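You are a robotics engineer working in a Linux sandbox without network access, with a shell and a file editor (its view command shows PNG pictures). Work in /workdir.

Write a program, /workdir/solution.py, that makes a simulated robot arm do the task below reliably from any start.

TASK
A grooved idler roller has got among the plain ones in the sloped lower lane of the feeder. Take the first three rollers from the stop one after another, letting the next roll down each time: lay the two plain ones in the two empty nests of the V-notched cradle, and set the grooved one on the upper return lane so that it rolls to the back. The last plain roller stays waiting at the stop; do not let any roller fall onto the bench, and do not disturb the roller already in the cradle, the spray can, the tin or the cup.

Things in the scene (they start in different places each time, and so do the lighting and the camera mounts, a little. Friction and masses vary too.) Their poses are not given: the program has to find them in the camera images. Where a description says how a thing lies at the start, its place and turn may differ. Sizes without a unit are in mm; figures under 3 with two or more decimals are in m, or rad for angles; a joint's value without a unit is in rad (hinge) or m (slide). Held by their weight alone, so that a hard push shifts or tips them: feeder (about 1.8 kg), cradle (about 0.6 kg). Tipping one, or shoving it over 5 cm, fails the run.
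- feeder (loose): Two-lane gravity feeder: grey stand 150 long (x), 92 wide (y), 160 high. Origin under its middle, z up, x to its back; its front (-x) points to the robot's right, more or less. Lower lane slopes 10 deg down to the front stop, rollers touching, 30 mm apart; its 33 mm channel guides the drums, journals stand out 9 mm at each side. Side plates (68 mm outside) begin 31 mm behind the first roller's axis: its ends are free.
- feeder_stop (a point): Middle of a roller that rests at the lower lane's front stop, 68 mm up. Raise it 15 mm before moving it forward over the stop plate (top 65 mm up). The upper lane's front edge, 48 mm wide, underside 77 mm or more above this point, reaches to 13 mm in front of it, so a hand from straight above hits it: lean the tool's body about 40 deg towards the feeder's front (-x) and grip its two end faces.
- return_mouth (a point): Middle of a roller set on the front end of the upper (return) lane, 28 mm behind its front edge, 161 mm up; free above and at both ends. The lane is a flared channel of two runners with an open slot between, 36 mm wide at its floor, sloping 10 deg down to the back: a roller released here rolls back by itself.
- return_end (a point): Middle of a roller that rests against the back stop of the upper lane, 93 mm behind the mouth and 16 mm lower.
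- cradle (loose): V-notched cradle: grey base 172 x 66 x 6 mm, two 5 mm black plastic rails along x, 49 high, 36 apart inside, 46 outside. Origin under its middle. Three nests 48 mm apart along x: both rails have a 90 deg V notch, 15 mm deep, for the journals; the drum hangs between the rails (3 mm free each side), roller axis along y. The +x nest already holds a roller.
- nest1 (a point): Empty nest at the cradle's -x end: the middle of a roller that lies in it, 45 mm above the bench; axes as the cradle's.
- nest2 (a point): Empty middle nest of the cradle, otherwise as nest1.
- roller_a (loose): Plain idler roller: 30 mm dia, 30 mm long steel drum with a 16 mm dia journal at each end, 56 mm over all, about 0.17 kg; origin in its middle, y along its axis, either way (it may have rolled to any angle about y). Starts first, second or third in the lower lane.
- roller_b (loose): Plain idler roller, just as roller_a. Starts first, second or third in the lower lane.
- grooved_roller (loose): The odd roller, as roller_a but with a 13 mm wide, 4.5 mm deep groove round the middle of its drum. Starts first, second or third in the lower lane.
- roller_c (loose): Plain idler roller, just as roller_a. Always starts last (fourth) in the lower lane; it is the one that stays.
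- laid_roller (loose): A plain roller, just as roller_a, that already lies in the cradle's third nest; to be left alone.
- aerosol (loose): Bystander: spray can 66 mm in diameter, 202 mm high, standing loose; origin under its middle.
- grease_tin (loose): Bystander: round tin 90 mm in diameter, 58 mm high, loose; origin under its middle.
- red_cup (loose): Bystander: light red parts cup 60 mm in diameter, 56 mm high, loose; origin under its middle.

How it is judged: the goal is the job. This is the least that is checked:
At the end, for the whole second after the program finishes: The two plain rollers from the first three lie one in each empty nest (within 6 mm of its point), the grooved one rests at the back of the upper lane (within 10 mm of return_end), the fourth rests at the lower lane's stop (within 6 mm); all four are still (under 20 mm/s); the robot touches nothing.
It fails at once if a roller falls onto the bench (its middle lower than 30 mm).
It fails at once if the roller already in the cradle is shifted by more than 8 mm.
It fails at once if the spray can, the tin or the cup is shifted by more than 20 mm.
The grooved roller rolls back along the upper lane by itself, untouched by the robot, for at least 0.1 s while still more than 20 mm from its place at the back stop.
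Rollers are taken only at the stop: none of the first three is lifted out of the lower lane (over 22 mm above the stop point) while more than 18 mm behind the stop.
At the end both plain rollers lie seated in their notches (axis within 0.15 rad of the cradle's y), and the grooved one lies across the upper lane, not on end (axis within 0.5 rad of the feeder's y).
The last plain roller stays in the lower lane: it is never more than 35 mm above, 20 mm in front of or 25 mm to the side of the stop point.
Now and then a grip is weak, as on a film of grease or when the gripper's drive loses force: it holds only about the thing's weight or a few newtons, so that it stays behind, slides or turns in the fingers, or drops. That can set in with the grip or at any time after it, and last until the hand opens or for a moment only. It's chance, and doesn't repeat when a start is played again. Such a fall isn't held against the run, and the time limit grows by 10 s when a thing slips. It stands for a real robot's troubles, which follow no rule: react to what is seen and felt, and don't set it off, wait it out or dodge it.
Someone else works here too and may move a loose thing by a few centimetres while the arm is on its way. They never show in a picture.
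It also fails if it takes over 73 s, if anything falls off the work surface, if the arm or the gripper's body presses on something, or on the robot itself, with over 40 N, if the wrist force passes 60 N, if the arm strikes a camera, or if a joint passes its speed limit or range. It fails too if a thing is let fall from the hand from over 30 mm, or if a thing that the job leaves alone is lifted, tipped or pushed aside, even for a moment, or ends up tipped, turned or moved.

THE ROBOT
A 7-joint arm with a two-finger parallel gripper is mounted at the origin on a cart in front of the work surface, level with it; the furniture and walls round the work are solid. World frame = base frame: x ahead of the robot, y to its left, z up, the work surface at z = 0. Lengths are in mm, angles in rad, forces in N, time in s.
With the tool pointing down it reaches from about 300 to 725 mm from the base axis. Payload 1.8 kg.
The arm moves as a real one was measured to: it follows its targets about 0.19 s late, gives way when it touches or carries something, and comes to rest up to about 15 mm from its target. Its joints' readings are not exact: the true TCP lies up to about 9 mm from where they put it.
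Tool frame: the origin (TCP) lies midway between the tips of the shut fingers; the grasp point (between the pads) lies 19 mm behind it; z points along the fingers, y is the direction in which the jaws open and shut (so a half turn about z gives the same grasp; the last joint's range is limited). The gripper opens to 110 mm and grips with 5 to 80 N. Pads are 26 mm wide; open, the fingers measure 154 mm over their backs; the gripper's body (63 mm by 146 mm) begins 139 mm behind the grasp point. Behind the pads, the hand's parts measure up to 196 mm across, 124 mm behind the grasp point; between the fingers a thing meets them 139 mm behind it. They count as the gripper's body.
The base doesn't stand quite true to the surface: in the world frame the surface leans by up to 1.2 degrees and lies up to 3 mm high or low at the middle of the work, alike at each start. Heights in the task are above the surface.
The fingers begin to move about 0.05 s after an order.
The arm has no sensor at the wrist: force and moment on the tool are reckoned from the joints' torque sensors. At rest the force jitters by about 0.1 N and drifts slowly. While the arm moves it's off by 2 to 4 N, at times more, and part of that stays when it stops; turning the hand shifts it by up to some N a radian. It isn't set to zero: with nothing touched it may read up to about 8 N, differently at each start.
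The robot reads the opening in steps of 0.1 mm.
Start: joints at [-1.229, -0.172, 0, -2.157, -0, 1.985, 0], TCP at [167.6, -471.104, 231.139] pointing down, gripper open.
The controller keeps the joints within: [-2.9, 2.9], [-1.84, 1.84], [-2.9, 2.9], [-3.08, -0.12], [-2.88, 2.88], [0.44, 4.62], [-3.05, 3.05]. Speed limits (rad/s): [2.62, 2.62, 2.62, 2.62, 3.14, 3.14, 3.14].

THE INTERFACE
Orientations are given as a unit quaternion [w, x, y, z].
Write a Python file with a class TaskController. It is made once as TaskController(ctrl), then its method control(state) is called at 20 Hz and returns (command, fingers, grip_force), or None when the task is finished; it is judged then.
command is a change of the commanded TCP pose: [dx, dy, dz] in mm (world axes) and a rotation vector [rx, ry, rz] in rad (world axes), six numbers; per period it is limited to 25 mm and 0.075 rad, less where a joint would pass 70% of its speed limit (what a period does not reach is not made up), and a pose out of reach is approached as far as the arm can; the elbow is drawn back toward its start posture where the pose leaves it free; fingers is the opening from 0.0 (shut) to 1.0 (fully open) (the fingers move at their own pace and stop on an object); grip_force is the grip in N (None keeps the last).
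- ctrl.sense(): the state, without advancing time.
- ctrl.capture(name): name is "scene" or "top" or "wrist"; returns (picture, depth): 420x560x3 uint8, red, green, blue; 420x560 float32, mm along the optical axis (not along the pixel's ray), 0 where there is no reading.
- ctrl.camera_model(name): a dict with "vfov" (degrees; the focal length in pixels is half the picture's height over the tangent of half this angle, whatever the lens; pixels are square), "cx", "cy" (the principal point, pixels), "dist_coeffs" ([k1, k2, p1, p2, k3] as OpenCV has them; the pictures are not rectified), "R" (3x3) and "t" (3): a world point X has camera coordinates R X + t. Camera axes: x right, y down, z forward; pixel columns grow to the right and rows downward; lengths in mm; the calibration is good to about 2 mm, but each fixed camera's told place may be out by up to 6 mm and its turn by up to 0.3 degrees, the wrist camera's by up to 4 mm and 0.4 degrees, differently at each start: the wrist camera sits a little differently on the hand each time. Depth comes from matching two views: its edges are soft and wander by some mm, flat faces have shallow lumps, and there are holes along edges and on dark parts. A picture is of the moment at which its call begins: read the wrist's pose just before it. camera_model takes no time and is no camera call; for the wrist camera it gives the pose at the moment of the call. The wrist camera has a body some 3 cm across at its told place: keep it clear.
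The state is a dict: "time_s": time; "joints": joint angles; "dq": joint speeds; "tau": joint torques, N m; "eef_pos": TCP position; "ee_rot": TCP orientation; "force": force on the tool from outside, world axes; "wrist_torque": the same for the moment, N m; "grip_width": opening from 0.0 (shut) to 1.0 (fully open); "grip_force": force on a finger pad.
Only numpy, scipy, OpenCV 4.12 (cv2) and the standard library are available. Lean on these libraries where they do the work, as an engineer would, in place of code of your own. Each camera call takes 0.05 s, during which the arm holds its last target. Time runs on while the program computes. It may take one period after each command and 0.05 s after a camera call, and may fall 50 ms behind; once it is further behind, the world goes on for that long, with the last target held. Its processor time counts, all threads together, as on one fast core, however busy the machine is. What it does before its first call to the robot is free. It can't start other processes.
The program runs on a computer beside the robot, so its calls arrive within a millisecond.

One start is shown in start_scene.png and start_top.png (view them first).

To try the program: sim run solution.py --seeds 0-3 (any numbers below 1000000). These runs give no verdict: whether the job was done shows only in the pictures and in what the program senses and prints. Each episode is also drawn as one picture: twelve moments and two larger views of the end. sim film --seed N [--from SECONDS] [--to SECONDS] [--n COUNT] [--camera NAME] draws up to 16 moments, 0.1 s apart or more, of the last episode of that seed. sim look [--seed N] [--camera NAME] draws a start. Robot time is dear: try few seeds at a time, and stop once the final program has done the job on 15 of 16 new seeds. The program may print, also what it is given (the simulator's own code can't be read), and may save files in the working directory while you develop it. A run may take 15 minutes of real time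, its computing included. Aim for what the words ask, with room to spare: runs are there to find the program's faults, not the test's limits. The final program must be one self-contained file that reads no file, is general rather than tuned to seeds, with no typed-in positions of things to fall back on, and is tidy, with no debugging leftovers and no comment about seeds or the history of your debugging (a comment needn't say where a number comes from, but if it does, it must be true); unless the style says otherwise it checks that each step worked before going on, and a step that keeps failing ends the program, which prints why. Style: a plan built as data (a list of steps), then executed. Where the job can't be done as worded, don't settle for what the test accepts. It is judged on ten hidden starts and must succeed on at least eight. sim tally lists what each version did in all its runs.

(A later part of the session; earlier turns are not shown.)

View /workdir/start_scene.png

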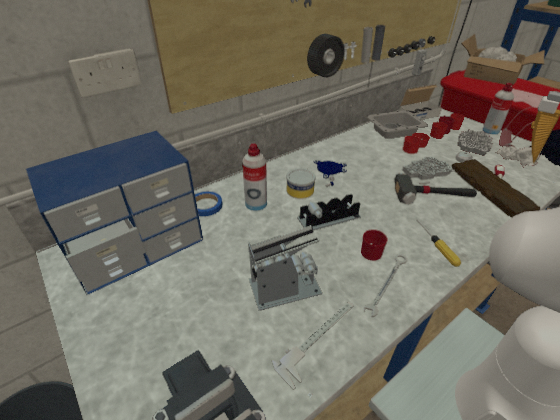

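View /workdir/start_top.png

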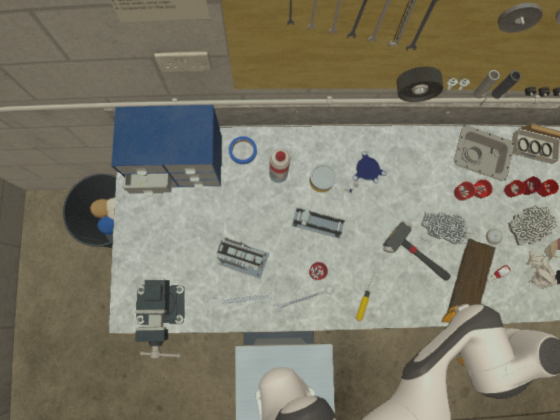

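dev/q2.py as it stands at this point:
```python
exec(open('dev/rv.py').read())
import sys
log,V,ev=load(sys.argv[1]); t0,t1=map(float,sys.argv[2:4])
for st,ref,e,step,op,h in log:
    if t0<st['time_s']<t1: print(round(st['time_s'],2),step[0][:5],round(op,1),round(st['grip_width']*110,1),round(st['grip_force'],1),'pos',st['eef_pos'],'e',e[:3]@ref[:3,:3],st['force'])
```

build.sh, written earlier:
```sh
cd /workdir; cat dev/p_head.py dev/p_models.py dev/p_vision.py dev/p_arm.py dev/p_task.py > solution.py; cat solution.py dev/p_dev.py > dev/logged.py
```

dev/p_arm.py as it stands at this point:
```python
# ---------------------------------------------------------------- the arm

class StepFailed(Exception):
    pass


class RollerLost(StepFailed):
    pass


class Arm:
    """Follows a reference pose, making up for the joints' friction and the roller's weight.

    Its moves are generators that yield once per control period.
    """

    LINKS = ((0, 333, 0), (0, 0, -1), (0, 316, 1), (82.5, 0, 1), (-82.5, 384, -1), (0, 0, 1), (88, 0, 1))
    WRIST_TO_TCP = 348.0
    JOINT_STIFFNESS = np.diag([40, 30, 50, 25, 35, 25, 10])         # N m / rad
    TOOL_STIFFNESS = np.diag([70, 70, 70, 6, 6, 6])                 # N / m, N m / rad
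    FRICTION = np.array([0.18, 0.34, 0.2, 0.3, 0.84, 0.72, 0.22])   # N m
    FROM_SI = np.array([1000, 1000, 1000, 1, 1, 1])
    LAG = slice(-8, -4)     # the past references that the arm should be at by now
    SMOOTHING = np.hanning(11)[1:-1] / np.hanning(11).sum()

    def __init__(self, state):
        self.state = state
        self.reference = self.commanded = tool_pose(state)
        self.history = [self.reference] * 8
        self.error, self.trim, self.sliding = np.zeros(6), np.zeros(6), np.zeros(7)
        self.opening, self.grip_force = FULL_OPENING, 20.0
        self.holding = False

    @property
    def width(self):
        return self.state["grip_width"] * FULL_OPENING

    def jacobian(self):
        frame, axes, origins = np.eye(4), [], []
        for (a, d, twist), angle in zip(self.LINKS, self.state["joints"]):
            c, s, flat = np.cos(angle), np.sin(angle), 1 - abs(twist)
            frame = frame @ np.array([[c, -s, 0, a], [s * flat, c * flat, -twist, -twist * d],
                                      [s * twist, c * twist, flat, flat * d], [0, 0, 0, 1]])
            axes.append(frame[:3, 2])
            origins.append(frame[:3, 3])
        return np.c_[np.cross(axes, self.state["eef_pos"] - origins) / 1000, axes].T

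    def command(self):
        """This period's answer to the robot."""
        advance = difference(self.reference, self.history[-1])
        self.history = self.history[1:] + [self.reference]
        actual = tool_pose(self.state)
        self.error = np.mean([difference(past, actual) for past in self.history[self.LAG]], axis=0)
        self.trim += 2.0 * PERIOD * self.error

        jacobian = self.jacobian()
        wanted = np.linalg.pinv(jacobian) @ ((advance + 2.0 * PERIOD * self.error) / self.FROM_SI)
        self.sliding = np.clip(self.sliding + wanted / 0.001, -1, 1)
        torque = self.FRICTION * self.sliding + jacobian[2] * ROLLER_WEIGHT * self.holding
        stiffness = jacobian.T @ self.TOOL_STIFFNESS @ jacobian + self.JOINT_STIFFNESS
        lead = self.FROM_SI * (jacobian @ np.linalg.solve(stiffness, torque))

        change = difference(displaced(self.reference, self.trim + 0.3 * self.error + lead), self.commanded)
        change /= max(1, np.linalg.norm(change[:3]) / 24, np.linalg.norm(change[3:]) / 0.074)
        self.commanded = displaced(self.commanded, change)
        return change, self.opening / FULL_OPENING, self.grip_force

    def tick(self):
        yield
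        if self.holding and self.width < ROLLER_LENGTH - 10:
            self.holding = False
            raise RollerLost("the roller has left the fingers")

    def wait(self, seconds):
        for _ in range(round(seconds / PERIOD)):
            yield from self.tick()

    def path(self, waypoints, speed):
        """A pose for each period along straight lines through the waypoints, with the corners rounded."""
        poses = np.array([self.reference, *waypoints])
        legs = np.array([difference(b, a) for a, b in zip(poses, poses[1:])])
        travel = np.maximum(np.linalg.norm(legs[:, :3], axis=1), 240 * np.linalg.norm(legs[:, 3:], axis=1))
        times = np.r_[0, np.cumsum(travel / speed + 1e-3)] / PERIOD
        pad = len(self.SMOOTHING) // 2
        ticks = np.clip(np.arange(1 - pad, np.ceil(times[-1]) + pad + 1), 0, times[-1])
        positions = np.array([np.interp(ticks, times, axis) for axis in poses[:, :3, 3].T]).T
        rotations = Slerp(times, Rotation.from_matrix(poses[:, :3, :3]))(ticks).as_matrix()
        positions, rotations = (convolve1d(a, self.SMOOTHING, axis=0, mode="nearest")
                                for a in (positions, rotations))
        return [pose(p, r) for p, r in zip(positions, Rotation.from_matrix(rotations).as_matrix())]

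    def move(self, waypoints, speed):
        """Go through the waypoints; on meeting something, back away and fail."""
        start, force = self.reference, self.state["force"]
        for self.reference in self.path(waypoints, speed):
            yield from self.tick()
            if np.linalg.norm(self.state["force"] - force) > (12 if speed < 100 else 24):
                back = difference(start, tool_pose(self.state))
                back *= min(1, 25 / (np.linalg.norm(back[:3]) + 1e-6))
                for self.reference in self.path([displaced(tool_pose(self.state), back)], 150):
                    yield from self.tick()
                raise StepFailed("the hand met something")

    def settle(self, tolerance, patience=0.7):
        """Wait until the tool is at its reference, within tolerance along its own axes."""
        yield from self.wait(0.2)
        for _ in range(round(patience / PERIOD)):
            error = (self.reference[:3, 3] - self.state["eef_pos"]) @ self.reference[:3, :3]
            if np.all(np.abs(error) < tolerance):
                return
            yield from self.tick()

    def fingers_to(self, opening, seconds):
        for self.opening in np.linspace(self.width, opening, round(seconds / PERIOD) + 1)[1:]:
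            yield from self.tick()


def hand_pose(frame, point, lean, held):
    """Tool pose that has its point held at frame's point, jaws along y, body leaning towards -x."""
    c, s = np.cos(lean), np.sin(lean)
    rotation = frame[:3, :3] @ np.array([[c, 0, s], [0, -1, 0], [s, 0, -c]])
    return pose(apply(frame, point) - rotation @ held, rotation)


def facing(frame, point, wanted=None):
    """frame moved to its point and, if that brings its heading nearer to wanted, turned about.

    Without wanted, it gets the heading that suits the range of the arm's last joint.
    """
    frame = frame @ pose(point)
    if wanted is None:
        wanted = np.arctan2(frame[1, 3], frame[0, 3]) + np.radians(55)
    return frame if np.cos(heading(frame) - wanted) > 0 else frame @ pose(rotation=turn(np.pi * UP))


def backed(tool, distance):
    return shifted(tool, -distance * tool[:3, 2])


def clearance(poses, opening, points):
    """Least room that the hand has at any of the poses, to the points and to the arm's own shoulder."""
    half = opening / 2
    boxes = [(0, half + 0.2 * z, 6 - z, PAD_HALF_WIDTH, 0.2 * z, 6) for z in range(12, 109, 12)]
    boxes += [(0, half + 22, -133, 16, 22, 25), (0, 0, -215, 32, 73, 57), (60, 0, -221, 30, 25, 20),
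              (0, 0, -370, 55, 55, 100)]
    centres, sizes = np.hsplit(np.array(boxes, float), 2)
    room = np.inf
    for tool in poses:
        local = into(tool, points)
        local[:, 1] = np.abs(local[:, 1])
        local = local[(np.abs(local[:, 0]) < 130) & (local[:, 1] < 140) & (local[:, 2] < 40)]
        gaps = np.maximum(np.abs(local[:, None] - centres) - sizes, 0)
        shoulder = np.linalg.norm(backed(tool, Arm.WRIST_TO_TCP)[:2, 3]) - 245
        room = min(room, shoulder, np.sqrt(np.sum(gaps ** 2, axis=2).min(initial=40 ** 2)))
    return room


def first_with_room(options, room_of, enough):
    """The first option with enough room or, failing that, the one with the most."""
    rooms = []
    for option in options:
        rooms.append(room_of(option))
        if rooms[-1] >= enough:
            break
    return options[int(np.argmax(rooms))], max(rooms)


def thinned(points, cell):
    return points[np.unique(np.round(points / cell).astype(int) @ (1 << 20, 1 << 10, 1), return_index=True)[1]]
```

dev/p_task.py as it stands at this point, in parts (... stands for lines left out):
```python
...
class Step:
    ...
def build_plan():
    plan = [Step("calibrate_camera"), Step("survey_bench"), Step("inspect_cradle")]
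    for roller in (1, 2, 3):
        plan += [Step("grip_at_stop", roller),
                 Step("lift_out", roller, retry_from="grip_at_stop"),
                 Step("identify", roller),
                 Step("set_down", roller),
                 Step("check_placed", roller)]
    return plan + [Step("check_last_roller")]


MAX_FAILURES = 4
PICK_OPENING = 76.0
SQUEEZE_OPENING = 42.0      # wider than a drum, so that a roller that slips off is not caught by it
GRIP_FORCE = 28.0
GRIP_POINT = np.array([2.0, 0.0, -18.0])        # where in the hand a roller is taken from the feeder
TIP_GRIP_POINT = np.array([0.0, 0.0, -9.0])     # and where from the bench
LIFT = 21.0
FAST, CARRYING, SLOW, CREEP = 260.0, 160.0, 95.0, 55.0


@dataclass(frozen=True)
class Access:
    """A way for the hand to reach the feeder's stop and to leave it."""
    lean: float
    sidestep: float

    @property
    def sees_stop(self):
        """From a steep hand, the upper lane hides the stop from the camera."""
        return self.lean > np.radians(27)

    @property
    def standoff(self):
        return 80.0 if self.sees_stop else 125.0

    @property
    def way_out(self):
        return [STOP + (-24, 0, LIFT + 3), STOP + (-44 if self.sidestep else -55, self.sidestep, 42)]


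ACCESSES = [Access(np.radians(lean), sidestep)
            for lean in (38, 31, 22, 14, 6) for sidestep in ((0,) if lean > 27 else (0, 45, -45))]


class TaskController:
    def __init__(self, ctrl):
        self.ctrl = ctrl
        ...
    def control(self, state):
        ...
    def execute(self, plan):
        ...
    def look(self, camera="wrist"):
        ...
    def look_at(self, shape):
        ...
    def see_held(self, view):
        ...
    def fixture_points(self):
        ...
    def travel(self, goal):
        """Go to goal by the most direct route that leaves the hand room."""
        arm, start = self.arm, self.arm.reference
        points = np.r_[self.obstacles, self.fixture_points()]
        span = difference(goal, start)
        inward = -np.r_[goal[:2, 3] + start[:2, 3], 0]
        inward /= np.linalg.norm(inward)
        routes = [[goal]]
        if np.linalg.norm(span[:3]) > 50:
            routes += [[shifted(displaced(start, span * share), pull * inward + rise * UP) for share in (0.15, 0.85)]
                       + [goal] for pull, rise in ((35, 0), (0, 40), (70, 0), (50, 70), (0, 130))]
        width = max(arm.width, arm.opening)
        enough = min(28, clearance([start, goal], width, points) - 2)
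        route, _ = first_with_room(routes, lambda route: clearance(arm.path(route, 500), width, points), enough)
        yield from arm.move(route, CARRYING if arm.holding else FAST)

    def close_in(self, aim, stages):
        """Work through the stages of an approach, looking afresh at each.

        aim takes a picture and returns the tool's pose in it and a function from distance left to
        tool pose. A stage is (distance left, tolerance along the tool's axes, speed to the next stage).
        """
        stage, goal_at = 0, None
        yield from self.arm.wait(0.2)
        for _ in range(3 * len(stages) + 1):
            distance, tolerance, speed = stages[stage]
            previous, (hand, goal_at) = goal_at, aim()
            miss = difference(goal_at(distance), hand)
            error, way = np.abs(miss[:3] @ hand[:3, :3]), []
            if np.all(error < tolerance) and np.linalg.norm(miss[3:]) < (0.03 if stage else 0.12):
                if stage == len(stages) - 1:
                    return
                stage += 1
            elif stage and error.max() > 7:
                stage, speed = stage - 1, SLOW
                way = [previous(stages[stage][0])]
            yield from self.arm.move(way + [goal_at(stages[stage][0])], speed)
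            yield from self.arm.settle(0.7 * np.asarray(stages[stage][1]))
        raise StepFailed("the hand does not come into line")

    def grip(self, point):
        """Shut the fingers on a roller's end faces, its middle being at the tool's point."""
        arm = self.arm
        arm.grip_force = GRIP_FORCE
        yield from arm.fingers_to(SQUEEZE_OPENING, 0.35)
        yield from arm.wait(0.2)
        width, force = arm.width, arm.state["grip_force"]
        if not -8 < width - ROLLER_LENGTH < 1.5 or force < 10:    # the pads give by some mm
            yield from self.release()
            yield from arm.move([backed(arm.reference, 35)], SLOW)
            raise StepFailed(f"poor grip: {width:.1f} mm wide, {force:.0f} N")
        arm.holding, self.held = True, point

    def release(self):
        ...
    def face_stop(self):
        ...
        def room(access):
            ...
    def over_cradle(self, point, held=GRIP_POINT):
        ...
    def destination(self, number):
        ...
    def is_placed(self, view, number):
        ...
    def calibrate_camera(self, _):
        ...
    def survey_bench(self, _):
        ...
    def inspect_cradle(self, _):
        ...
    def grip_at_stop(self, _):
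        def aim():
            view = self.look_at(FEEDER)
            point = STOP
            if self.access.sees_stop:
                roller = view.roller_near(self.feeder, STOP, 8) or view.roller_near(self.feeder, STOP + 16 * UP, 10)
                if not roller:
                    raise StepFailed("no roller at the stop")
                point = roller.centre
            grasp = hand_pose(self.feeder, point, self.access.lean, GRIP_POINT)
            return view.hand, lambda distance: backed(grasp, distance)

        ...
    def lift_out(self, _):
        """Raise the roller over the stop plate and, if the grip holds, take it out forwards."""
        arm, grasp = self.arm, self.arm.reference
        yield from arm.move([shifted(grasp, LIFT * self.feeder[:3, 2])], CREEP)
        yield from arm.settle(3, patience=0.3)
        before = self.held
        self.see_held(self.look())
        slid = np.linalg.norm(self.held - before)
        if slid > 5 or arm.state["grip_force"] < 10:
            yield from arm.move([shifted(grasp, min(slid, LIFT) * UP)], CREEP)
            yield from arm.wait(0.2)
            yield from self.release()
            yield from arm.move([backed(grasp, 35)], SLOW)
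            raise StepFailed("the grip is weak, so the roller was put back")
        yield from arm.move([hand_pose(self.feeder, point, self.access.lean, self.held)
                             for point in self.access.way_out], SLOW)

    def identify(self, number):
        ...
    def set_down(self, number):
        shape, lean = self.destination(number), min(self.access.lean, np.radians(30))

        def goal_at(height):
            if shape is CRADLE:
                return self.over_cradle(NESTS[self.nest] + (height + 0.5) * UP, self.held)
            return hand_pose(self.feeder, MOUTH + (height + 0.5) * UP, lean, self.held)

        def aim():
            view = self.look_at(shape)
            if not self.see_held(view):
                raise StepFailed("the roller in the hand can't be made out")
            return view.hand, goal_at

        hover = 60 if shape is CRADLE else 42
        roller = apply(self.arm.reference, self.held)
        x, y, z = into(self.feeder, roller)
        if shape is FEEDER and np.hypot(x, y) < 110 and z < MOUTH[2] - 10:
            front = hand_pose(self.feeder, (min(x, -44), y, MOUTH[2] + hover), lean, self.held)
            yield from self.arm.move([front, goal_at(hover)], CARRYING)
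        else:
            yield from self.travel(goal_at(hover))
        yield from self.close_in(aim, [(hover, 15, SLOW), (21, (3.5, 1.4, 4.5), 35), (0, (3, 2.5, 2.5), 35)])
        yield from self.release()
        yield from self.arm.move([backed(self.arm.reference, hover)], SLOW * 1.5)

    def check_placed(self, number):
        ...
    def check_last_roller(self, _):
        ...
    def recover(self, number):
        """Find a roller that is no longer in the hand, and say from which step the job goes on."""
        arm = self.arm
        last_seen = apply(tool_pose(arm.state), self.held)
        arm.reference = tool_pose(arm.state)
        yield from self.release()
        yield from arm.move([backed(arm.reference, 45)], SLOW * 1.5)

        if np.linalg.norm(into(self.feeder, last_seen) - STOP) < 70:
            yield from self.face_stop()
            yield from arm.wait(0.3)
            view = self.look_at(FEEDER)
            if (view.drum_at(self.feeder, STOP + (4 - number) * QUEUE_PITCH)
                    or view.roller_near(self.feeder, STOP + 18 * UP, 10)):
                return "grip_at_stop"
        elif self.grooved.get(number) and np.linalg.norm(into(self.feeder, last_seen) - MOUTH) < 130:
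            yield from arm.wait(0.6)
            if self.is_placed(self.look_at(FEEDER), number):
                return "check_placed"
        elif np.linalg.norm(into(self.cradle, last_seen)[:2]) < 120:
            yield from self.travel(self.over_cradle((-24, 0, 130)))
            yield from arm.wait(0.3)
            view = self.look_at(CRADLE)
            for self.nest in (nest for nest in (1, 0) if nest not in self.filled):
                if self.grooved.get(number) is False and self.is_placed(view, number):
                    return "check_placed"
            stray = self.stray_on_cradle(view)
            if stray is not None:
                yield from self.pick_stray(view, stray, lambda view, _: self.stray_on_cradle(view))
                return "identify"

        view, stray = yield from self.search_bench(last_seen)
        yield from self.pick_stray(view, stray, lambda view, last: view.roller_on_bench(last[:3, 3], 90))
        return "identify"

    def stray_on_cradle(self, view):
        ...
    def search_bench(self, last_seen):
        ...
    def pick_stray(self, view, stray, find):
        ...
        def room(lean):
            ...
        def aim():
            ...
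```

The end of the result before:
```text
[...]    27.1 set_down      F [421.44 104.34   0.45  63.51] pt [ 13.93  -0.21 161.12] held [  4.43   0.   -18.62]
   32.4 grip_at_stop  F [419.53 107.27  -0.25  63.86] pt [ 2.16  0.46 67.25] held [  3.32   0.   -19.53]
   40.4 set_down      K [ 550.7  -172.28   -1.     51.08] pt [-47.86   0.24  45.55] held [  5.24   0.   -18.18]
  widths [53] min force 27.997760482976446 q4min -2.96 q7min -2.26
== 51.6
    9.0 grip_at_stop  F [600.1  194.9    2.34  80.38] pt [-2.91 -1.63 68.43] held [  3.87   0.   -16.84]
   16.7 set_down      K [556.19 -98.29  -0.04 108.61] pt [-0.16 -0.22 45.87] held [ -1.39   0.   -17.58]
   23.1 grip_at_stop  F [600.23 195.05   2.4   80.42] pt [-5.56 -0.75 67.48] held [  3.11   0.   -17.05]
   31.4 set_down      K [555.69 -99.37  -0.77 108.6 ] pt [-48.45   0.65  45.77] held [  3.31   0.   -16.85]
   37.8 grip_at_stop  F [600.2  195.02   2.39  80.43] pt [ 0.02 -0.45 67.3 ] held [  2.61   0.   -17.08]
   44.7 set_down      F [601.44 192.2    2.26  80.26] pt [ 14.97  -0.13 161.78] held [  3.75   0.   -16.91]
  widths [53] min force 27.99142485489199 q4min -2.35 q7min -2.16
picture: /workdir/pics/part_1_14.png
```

```bash
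cd /workdir; cat > dev/q4.py <<'E'
exec(open('dev/rv.py').read())
for i in ('60.9','35.7'):
  log,V,ev=load(i)
  for st,ref,e,step,op,h in log[::4]:
    if st['joints'][3]<-2.93:
        T=tool_pose(st); W=backed(T,348)[:3,3]; print(i,round(st['time_s'],1),step[0],st['joints'],'r7',np.hypot(*W[:2]).round(),'z',W[2].round(),'d',np.linalg.norm(W-[0,0,333]).round())
log,V,ev=load('51.6')
for v in V[3:10]: print(v.t,v.step,v.roller_near(v.hand,GRIP_POINT,14))
E
python3 dev/q4.py; python3 dev/q2.py 51.6 8.8 12 | awk 'NR%2'
```

```text
60.9 5.3 grip_at_stop [-0.02 -0.59  0.31 -2.94  0.95  2.6  -1.4 ] r7 293.0 z 433.0 d 309.0
60.9 5.5 grip_at_stop [ 0.06 -0.58  0.34 -2.96  1.06  2.67 -1.39] r7 284.0 z 424.0 d 298.0
60.9 5.7 grip_at_stop [ 0.08 -0.55  0.34 -2.95  1.1   2.7  -1.39] r7 286.0 z 420.0 d 298.0
60.9 5.9 grip_at_stop [ 0.08 -0.53  0.34 -2.94  1.12  2.71 -1.39] r7 288.0 z 418.0 d 301.0
60.9 10.9 identify [ 0.34 -0.44  0.09 -2.95  1.16  2.85 -1.52] r7 284.0 z 393.0 d 291.0
60.9 11.1 set_down [ 0.33 -0.47  0.1  -2.98  1.15  2.85 -1.5 ] r7 278.0 z 395.0 d 284.0
60.9 11.3 set_down [ 0.32 -0.47  0.1  -2.98  1.12  2.83 -1.5 ] r7 280.0 z 395.0 d 287.0
60.9 11.5 set_down [ 0.25 -0.46  0.07 -2.95  1.01  2.78 -1.49] r7 293.0 z 400.0 d 301.0
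60.9 20.7 grip_at_stop [ 0.08 -0.57  0.19 -2.95  0.87  2.64 -1.4 ] r7 295.0 z 430.0 d 311.0
60.9 20.9 grip_at_stop [ 0.16 -0.57  0.21 -2.96  0.97  2.7  -1.36] r7 287.0 z 426.0 d 302.0
60.9 21.2 grip_at_stop [ 0.18 -0.55  0.21 -2.96  1.    2.73 -1.36] r7 287.0 z 424.0 d 301.0
60.9 21.4 grip_at_stop [ 0.19 -0.54  0.21 -2.95  1.01  2.74 -1.36] r7 289.0 z 423.0 d 303.0
60.9 21.6 grip_at_stop [ 0.21 -0.51  0.21 -2.94  1.06  2.77 -1.39] r7 291.0 z 418.0 d 303.0
60.9 26.3 set_down [ 0.38 -0.45  0.05 -2.97  1.13  2.86 -1.5 ] r7 282.0 z 394.0 d 288.0
60.9 26.6 set_down [ 0.37 -0.47  0.06 -2.98  1.12  2.86 -1.48] r7 278.0 z 395.0 d 284.0
60.9 26.8 set_down [ 0.34 -0.48  0.07 -2.98  1.06  2.83 -1.43] r7 281.0 z 399.0 d 289.0
60.9 27.0 set_down [ 0.26 -0.55  0.11 -2.97  0.93  2.73 -1.31] r7 287.0 z 422.0 d 301.0
60.9 27.2 set_down [ 0.19 -0.65  0.15 -2.94  0.82  2.62 -1.2 ] r7 289.0 z 459.0 d 316.0
60.9 32.6 grip_at_stop [ 0.33 -0.87 -0.03 -3.04  0.5   2.62 -0.93] r7 252.0 z 479.0 d 291.0
60.9 32.8 grip_at_stop [ 0.44 -0.72 -0.1  -3.06  0.58  2.79 -1.02] r7 262.0 z 443.0 d 284.0
60.9 33.0 grip_at_stop [ 0.51 -0.58 -0.15 -3.01  0.62  2.86 -1.06] r7 284.0 z 427.0 d 299.0
60.9 33.2 grip_at_stop [ 0.53 -0.52 -0.17 -2.97  0.64  2.88 -1.09] r7 296.0 z 422.0 d 309.0
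60.9 33.4 grip_at_stop [ 0.54 -0.51 -0.18 -2.97  0.65  2.89 -1.1 ] r7 296.0 z 421.0 d 309.0
60.9 33.6 grip_at_stop [ 0.61 -0.5  -0.22 -2.97  0.71  2.93 -1.14] r7 295.0 z 416.0 d 307.0
60.9 33.8 grip_at_stop [ 0.74 -0.45 -0.32 -2.96  0.81  3.   -1.23] r7 297.0 z 401.0 d 304.0
60.9 38.2 lift_out [ 0.67 -0.43 -0.26 -2.97  0.94  2.96 -1.37] r7 291.0 z 391.0 d 297.0
60.9 38.4 set_down [ 0.61 -0.49 -0.21 -3.01  0.91  2.96 -1.34] r7 279.0 z 397.0 d 286.0
60.9 38.6 set_down [ 0.6  -0.5  -0.2  -3.01  0.9   2.95 -1.33] r7 279.0 z 396.0 d 286.0
60.9 38.8 set_down [ 0.56 -0.49 -0.22 -3.    0.83  2.91 -1.33] r7 286.0 z 398.0 d 293.0
60.9 39.0 set_down [ 0.47 -0.47 -0.24 -2.96  0.73  2.83 -1.35] r7 302.0 z 404.0 d 310.0
60.9 48.2 check_last_roller [ 0.14 -0.54  0.23 -2.94  0.99  2.7  -1.38] r7 293.0 z 425.0 d 307.0
35.7 29.6 grip_at_stop [ 0.09 -0.68 -0.36 -2.96  0.63  2.41 -1.77] r7 299.0 z 425.0 d 313.0
5.8417 ('grip_at_stop', 1) None
7.4917 ('grip_at_stop', 1) None
8.9917 ('grip_at_stop', 1) Roller(centre=array([  3.87,   0.  , -16.84]), waist=np.float64(15.15002430217466))
10.6417 ('lift_out', 1) Roller(centre=array([ -1.46,   0.  , -17.54]), waist=np.float64(14.917885080175058))
11.9917 ('identify', 1) Roller(centre=array([ -1.36,   0.  , -17.53]), waist=np.float64(14.901584924277296))
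14.3417 ('set_down', 1) Roller(centre=array([ -1.29,   0.  , -17.55]), waist=np.float64(14.935963739682407))
15.4417 ('set_down', 1) Roller(centre=array([ -1.25,   0.  , -17.48]), waist=np.float64(14.921477286009878))
8.84 grip_ 76.0 76.0 0.0 pos [600.97 190.94  52.59] e [ 2.71 -1.17  0.71] [1.55 3.32 0.16]
8.94 grip_ 76.0 76.0 0.0 pos [600.92 191.55  52.68] e [ 2.11 -1.02  0.74] [ 1.46  3.35 -0.86]
9.09 grip_ 66.3 76.0 0.0 pos [600.49 193.17  52.66] e [ 0.6  -0.32  0.57] [ 2.46  1.7  -0.06]
9.19 grip_ 56.6 68.7 0.0 pos [599.83 195.55  52.61] e [-1.63  0.72  0.3 ] [ 2.84  2.1  -0.77]
9.29 grip_ 46.9 59.3 0.0 pos [599.3  197.27  52.5 ] e [-3.22  1.53  0.03] [2.05 1.52 0.66]
9.39 grip_ 42.0 53.3 28.0 pos [599.43 197.38  52.44] e [-3.34  1.43 -0.05] [1.38 2.86 0.63]
9.49 grip_ 42.0 53.3 28.0 pos [599.47 197.27  52.43] e [-3.24  1.37 -0.05] [1.35 3.63 1.3 ]
9.59 lift_ 42.0 53.3 28.0 pos [599.55 197.17  52.44] e [-3.15  1.28 -0.03] [1.35 4.83 0.67]
9.69 lift_ 42.0 53.3 28.0 pos [599.74 197.12  52.57] e [-3.15  1.08  0.1 ] [ 0.78  4.87 -0.96]
9.79 lift_ 42.0 53.3 28.0 pos [602.05 196.35  54.42] e [-2.96 -1.34  1.95] [-3.    5.93 -3.32]
9.89 lift_ 42.0 53.3 28.0 pos [601.81 195.25  57.04] e [-2.09 -1.31  4.38] [-0.74  3.95 -4.37]
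9.99 lift_ 42.0 53.3 28.0 pos [604.16 192.18  61.4 ] e [ 0.22 -4.17  7.58] [ 0.66  4.15 -2.95]
10.09 lift_ 42.0 53.3 28.0 pos [603.73 189.32  65.16] e [ 3.04 -4.25  8.42] [ 1.85  2.16 -3.31]
10.19 lift_ 42.0 53.3 28.0 pos [603.54 188.71  68.76] e [ 3.78 -4.19  7.37] [ 1.53  0.3  -2.86]
10.29 lift_ 42.0 53.3 28.0 pos [603.7  189.31  72.23] e [ 3.32 -4.27  5.83] [ 1.76  0.82 -2.53]
10.39 lift_ 42.0 53.3 28.0 pos [603.83 190.69  75.05] e [ 2.05 -4.18  4.72] [ 1.77  0.49 -2.88]
10.49 lift_ 42.0 53.3 28.0 pos [603.82 192.38  76.23] e [ 0.48 -3.89  3.76] [ 2.11 -0.85 -0.68]
10.59 lift_ 42.0 53.3 28.0 pos [603.38 192.81  76.24] e [ 0.18 -3.39  3.16] [ 2.42 -0.81 -0.15]
10.74 lift_ 42.0 53.3 28.0 pos [602.06 192.62  75.83] e [ 0.64 -2.11  2.74] [ 2.52 -0.25 -0.9 ]
10.84 lift_ 42.0 53.3 28.0 pos [601.69 192.51  75.71] e [ 0.82 -1.77  2.65] [ 2.08  0.53 -1.12]
10.94 lift_ 42.0 53.3 28.0 pos [601.42 192.23  75.59] e [ 1.01 -1.56  2.52] [ 3.05  2.25 -1.45]
11.04 lift_ 42.0 53.3 28.0 pos [601.51 190.9   75.41] e [ 1.13 -1.91  2.11] [ 2.24  3.32 -2.09]
11.14 lift_ 42.0 53.3 28.0 pos [601.53 186.96  74.68] e [ 1.41 -2.8   0.62] [ 1.26  3.29 -2.72]
11.24 lift_ 42.0 53.3 28.0 pos [599.39 181.29  73.65] e [ 1.33 -2.74 -1.94] [ 2.7   2.07 -1.79]
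11.34 lift_ 42.0 53.3 28.0 pos [594.98 175.98  73.89] e [ 0.85 -2.49 -4.  ] [ 3.53  1.72 -3.62]
11.44 lift_ 42.0 53.3 28.0 pos [588.38 173.47  76.23] e [-0.79 -2.24 -4.63] [ 3.89  1.65 -3.18]
11.54 lift_ 42.0 53.3 28.0 pos [580.09 171.97  80.34] e [-2.06 -1.9  -3.74] [ 2.9   0.71 -1.39]
11.64 lift_ 42.0 53.3 28.0 pos [571.12 169.93  85.33] e [-2.39 -1.51 -1.96] [ 3.23  2.75 -2.59]
11.74 lift_ 42.0 53.3 28.0 pos [562.2  167.71  90.03] e [-2.34 -0.92 -0.31] [ 3.25  2.21 -3.08]
11.84 lift_ 42.0 53.3 28.0 pos [554.67 165.68  93.56] e [-2.04 -0.25  0.75] [ 2.7   2.45 -3.55]
11.94 ident 42.0 53.3 28.0 pos [549.58 164.16  95.39] e [-1.42  0.69  1.16] [ 1.99  3.05 -3.06]
```

```bash
cd /workdir; python3 - <<'E'
s=open('dev/p_arm.py').read()
s=s.replace('''    def tick(self):''','''    def stay(self):
        """Stop correcting towards the old reference, and let friction hold the arm where it is."""
        self.reference = tool_pose(self.state)
        self.history = [self.reference] * len(self.history)
        self.sliding = np.zeros(7)

    def tick(self):''')
s=s.replace("shoulder = np.linalg.norm(backed(tool, Arm.WRIST_TO_TCP)[:2, 3]) - 245","shoulder = np.linalg.norm(backed(tool, Arm.WRIST_TO_TCP)[:3, 3] - Arm.SHOULDER) - Arm.MOST_FOLDED")
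s=s.replace("    WRIST_TO_TCP = 348.0\n","    SHOULDER, WRIST_TO_TCP = np.array([0.0, 0.0, 333.0]), 348.0\n    MOST_FOLDED = 275.0     # from shoulder to wrist, with the elbow at the end of its range\n")
s=s.replace("to the points and to the arm's own shoulder.","to the points and to the elbow's limit.")
open('dev/p_arm.py','w').write(s)
s=open('dev/p_task.py').read()
a=s.index("    @property\n    def sees_stop"); b=s.index("    @property\n    def way_out")
s=s[:a]+'''    @property
    def standoff(self):
        """A steep hand comes down on both sides of the upper lane, so it has to start from above that."""
        return 80.0 if self.lean > np.radians(24) else 125.0

'''+s[b:]
s=s.replace("for lean in (38, 31, 22, 14, 6) for sidestep in ((0,) if lean > 27 else (0, 45, -45))]","for lean in (38, 32, 26, 20, 13, 6) for sidestep in ((0,) if lean > 24 else (0, 45, -45))]")
s=s.replace('''            point = STOP
            if self.access.sees_stop:
                roller = view.roller_near(self.feeder, STOP, 8) or view.roller_near(self.feeder, STOP + 16 * UP, 10)
                if not roller:
                    raise StepFailed("no roller at the stop")
                point = roller.centre
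            grasp = hand_pose(self.feeder, point, self.access.lean, GRIP_POINT)
''','''            roller = view.roller_near(self.feeder, STOP, 8) or view.roller_near(self.feeder, PERCHED, 10)
            if not roller and not view.drum_at(self.feeder, STOP):
                raise StepFailed("no roller at the stop")
            grasp = hand_pose(self.feeder, roller.centre if roller else STOP, self.access.lean, GRIP_POINT)
''')
s=s.replace("view.roller_near(self.feeder, STOP + 18 * UP, 10)","view.roller_near(self.feeder, PERCHED, 10)")
s=s.replace("LIFT = 21.0\n","LIFT = 21.0\nPERCHED = STOP + 17 * UP    # a roller that has dropped back on to the stop plate and the next roller\n")
s=s.replace('''        routes = [[goal]]
''','''        corner = shifted(goal, -span[2] * UP) if span[2] < 0 else shifted(start, span[2] * UP)
        routes = [[goal], [corner, goal]]
''')
s=s.replace('''                if stage == len(stages) - 1:
                    return
''','''                if stage == len(stages) - 1:
                    self.arm.state = self.ctrl.sense()
                    self.arm.stay()
                    return
''')
s=s.replace("        arm.holding, self.held = True, point\n","        arm.stay()\n        arm.holding, self.held = True, point\n")
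s=s.replace("        arm.reference = tool_pose(arm.state)\n","        arm.stay()\n")
s=s.replace("min(self.access.lean, np.radians(30))","min(self.access.lean, np.radians(26))")
s=s.replace('''        before = self.held
        self.see_held(self.look())
        slid = np.linalg.norm(self.held - before)
        if slid > 5 or''','''        before = self.held
        self.see_held(self.look())
        slid = np.linalg.norm(self.held - before)
        if slid > 6 or''')
open('dev/p_task.py','w').write(s)
E
cat > dev/p_inj.py <<'E'


_Logged=TaskController
FAULTS=__FAULTS__
class TaskController(_Logged):
    def control(s,st):
        r=super().control(st)
        if r is None: return r
        name,num,dt=FAULTS[s._id]
        if s._step==(name,num) and not hasattr(s,'_t0') and st['time_s']-s._ev[-1][0]>=dt:
            s._t0=st['time_s']; print('inject at',round(s._t0,1),st['eef_pos'].round())
        if hasattr(s,'_t0') and st['time_s']-s._t0<.2: r=(r[0],62/110,r[2])
        return r
E
cat > dev/inj.sh <<'E'
cd /workdir; sh dev/build.sh; (cat dev/logged.py; sed "s/__FAULTS__/$1/" dev/p_inj.py) > dev/inject.py; sim run dev/inject.py --seeds $2
E
sh dev/inj.sh "{'60.9':('set_down',1,1.3),'61.1':('lift_out',2,0.7),'35.7':('lift_out',1,1.6)}" 0,2,3
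```

```text
seed 0: ran (20.02 s, 0.07 s of it while the program computed)
  peaks (forces smoothed over 0.04 s; joint_speed as a share of its limit): {'wrist_N': 3.31, 'joint_speed': 0.34}
  printed:
    inject at 12.3 [448.  48.  94.]
    12.7 s, set_down 1: the roller has left the fingers
    14.8 s, set_down 1: the roller lies where the fingers can't get at its ends
    16.7 s, set_down 1: the roller lies where the fingers can't get at its ends
    18.7 s, set_down 1: the roller lies where the fingers can't get at its ends
    Giving up, because set_down keeps failing: the roller lies where the fingers can't get at its ends
    id 60.9 access 26.0 0 grooved [] looks 11 | calib@0.0 surve@0.1 inspe@0.3 grip_@3.1 lift_@8.6 ident@10.8 set_d@10.9 recov@12.7 recov@14.9 recov@16.8
seed 2: ran (43.82 s, 0.07 s of it while the program computed)
  peaks (forces smoothed over 0.04 s; joint_speed as a share of its limit): {'wrist_N': 6.28, 'joint_speed': 0.47}
  printed:
    inject at 20.5 [566. 209.  69.]
    20.9 s, lift_out 2: the roller has left the fingers
    27.7 s, grip_at_stop 2: poor grip: 47.4 mm wide, 28 N
    32.6 s, grip_at_stop 2: poor grip: 47.4 mm wide, 28 N
    37.6 s, grip_at_stop 2: poor grip: 47.5 mm wide, 28 N
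    42.5 s, grip_at_stop 2: poor grip: 47.5 mm wide, 28 N
    Giving up, because grip_at_stop keeps failing: poor grip: 47.5 mm wide, 28 N
    id 61.1 access 38.0 0 grooved [1] looks 28 | calib@0.0 surve@0.1 inspe@0.3 grip_@2.2 lift_@7.6 ident@10.0 set_d@10.1 check@15.1 grip_@15.3 lift_@19.8 recov@21.0 grip_@22.9 grip_@27.7 grip_@32.7 grip_@37.6
seed 3: ran (29.37 s, 0.12 s of it while the program computed)
  peaks (forces smoothed over 0.04 s; joint_speed as a share of its limit): {'wrist_N': 3.22, 'joint_speed': 0.56}
  printed:
    inject at 9.0 [425. 112.  71.]
    9.4 s, lift_out 1: the roller has left the fingers
    23.1 s, lift_out 1: the roller has gone from where it was
    26.0 s, lift_out 1: the roller lies where the fingers can't get at its ends
    28.0 s, lift_out 1: the roller lies where the fingers can't get at its ends
    Giving up, because lift_out keeps failing: the roller lies where the fingers can't get at its ends
    id 35.7 access 38.0 0 grooved {} looks 18 | calib@0.0 surve@0.1 inspe@0.3 grip_@2.6 lift_@7.4 recov@9.5 recov@23.2 recov@26.1
seed 0 drawn, picture: /workdir/pics/film_31_0.png
seed 2 drawn, picture: /workdir/pics/film_31_2.png
seed 3 drawn, picture: /workdir/pics/film_31_3.png
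3 run
```

```bash
cd /workdir; cat > dev/q5.py <<'E'
exec(open('dev/rv.py').read())
import sys
A=[]
for spec in sys.argv[1:]:
    i,t0,t1=spec.split(':'); log,V,ev=load(i); A+=[v for v in V if float(t0)<=v.t<=float(t1)]
sheet(A,n=4,crop=np.s_[:,:],sc=.9)
E
python3 dev/q5.py 60.9:14:15 61.1:22:28 35.7:9:27
```

View /workdir/pics/a.png

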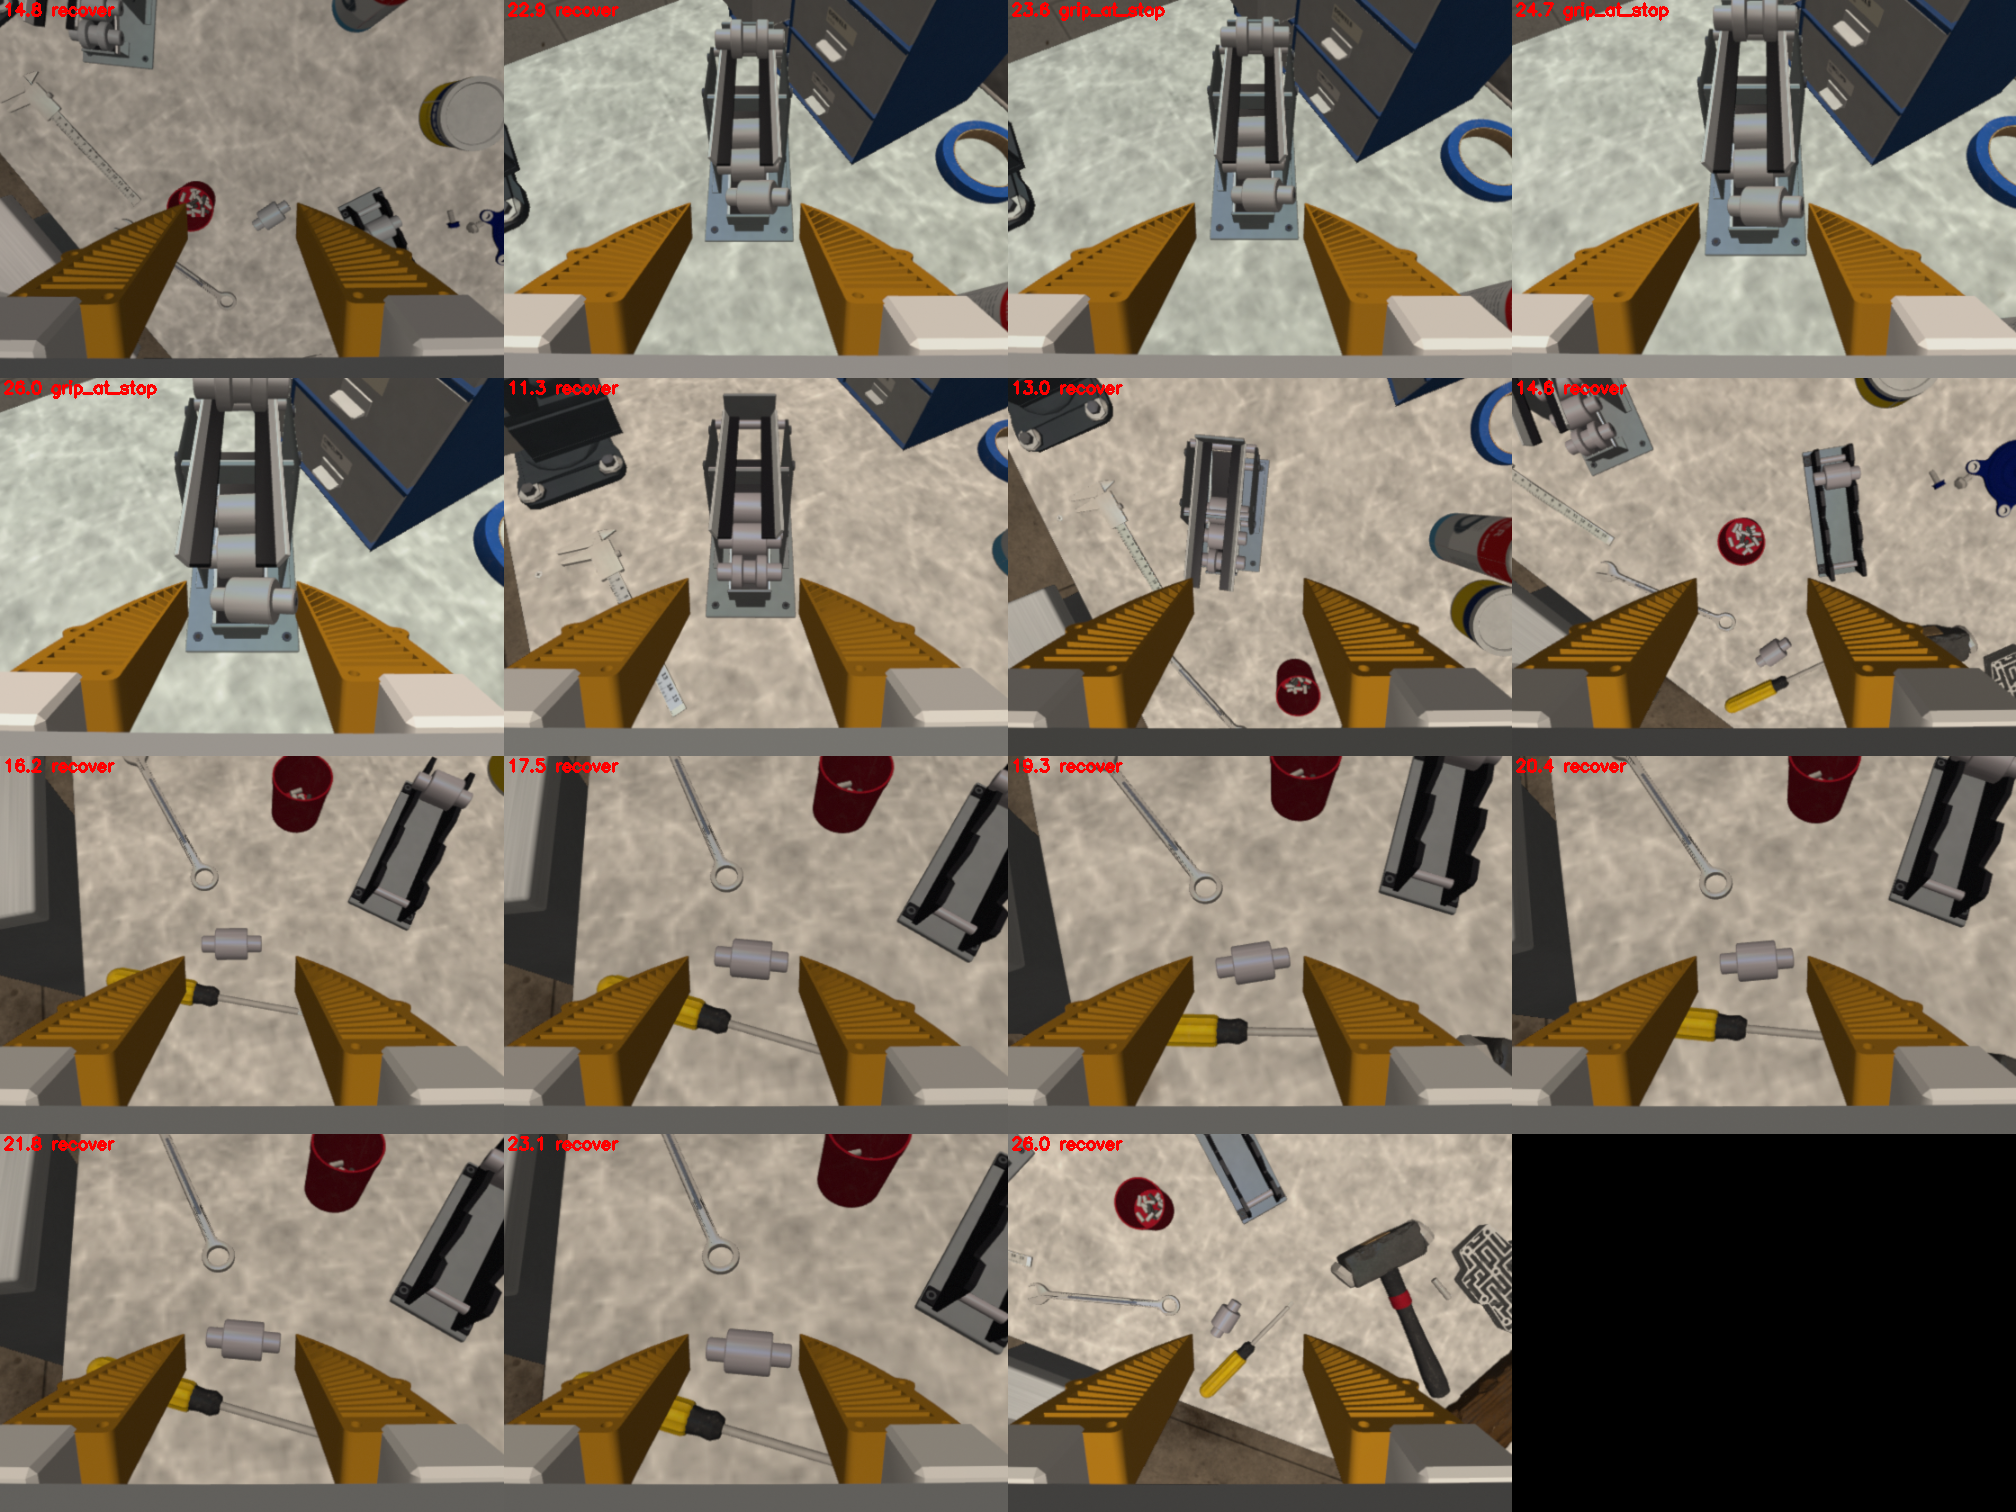

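```bash
cd /workdir; python3 dev/q2.py 61.1 26 26.9;  sim film --seed 2 --from 26.2 --to 26.8 --n 4 --camera wrist
```

```text
26.07 grip_ 66.3 76.0 0.0 pos [559.66 208.98  56.31] e [-0.22 -0.28  0.06] [-1.21  0.17 -2.42]
26.12 grip_ 61.4 72.9 0.0 pos [559.86 208.99  56.45] e [-0.39 -0.43  0.11] [-1.18 -0.29 -2.53]
26.17 grip_ 56.6 68.7 0.9 pos [559.95 208.98  56.51] e [-0.46 -0.52  0.13] [ 0.   -1.24 -2.45]
26.22 grip_ 51.7 64.1 1.6 pos [561.03 208.29  57.07] e [-0.77 -1.8   0.61] [ 0.87 -1.31 -2.97]
26.27 grip_ 46.9 59.3 1.3 pos [562.94 207.12  58.17] e [-1.4  -4.04  1.51] [-0.55 -1.12 -4.13]
26.32 grip_ 42.0 54.5 1.5 pos [564.69 206.    59.19] e [-1.95 -6.11  2.38] [-1.08 -1.49 -5.04]
26.37 grip_ 42.0 49.8 17.1 pos [565.12 205.55  59.43] e [-1.96 -6.71  2.67] [-5.05 -0.08 -3.18]
26.42 grip_ 42.0 47.4 28.0 pos [564.6  206.03  59.23] e [-1.97 -6.02  2.42] [-5.92 -2.14  0.71]
26.47 grip_ 42.0 47.4 28.0 pos [564.57 206.08  59.22] e [-1.99 -5.97  2.4 ] [-5.97 -2.49  0.64]
26.52 grip_ 42.0 47.4 28.0 pos [564.54 206.13  59.22] e [-2.01 -5.92  2.38] [-5.82 -2.89  0.4 ]
26.57 grip_ 76.0 47.4 28.0 pos [564.5  206.17  59.2 ] e [-2.01 -5.87  2.35] [-5.5  -3.43  0.59]
26.62 grip_ 76.0 47.4 28.0 pos [564.45 206.19  59.19] e [-1.99 -5.81  2.35] [-5.19 -3.49  1.05]
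26.67 grip_ 76.0 56.5 0.4 pos [564.4  206.18  59.15] e [-1.94 -5.77  2.34] [-2.99 -1.97 -4.15]
26.72 grip_ 76.0 68.8 0.0 pos [563.58 206.84  58.66] e [-1.76 -4.73  1.86] [-2.92 -1.9  -3.77]
26.77 grip_ 76.0 73.5 0.0 pos [562.22 208.09  57.94] e [-1.64 -2.93  1.04] [-2.62 -1.27 -3.11]
26.82 grip_ 76.0 75.2 0.0 pos [560.77 209.49  57.2 ] e [-1.56 -0.97  0.16] [-2.49 -0.12 -1.94]
26.87 grip_ 76.0 75.7 0.0 pos [559.42 210.66  56.5 ] e [-1.39  0.78 -0.6 ] [-2.71 -0.53 -1.94]
picture: /workdir/pics/part_2_2.png
```

View /workdir/pics/part_2_2.png

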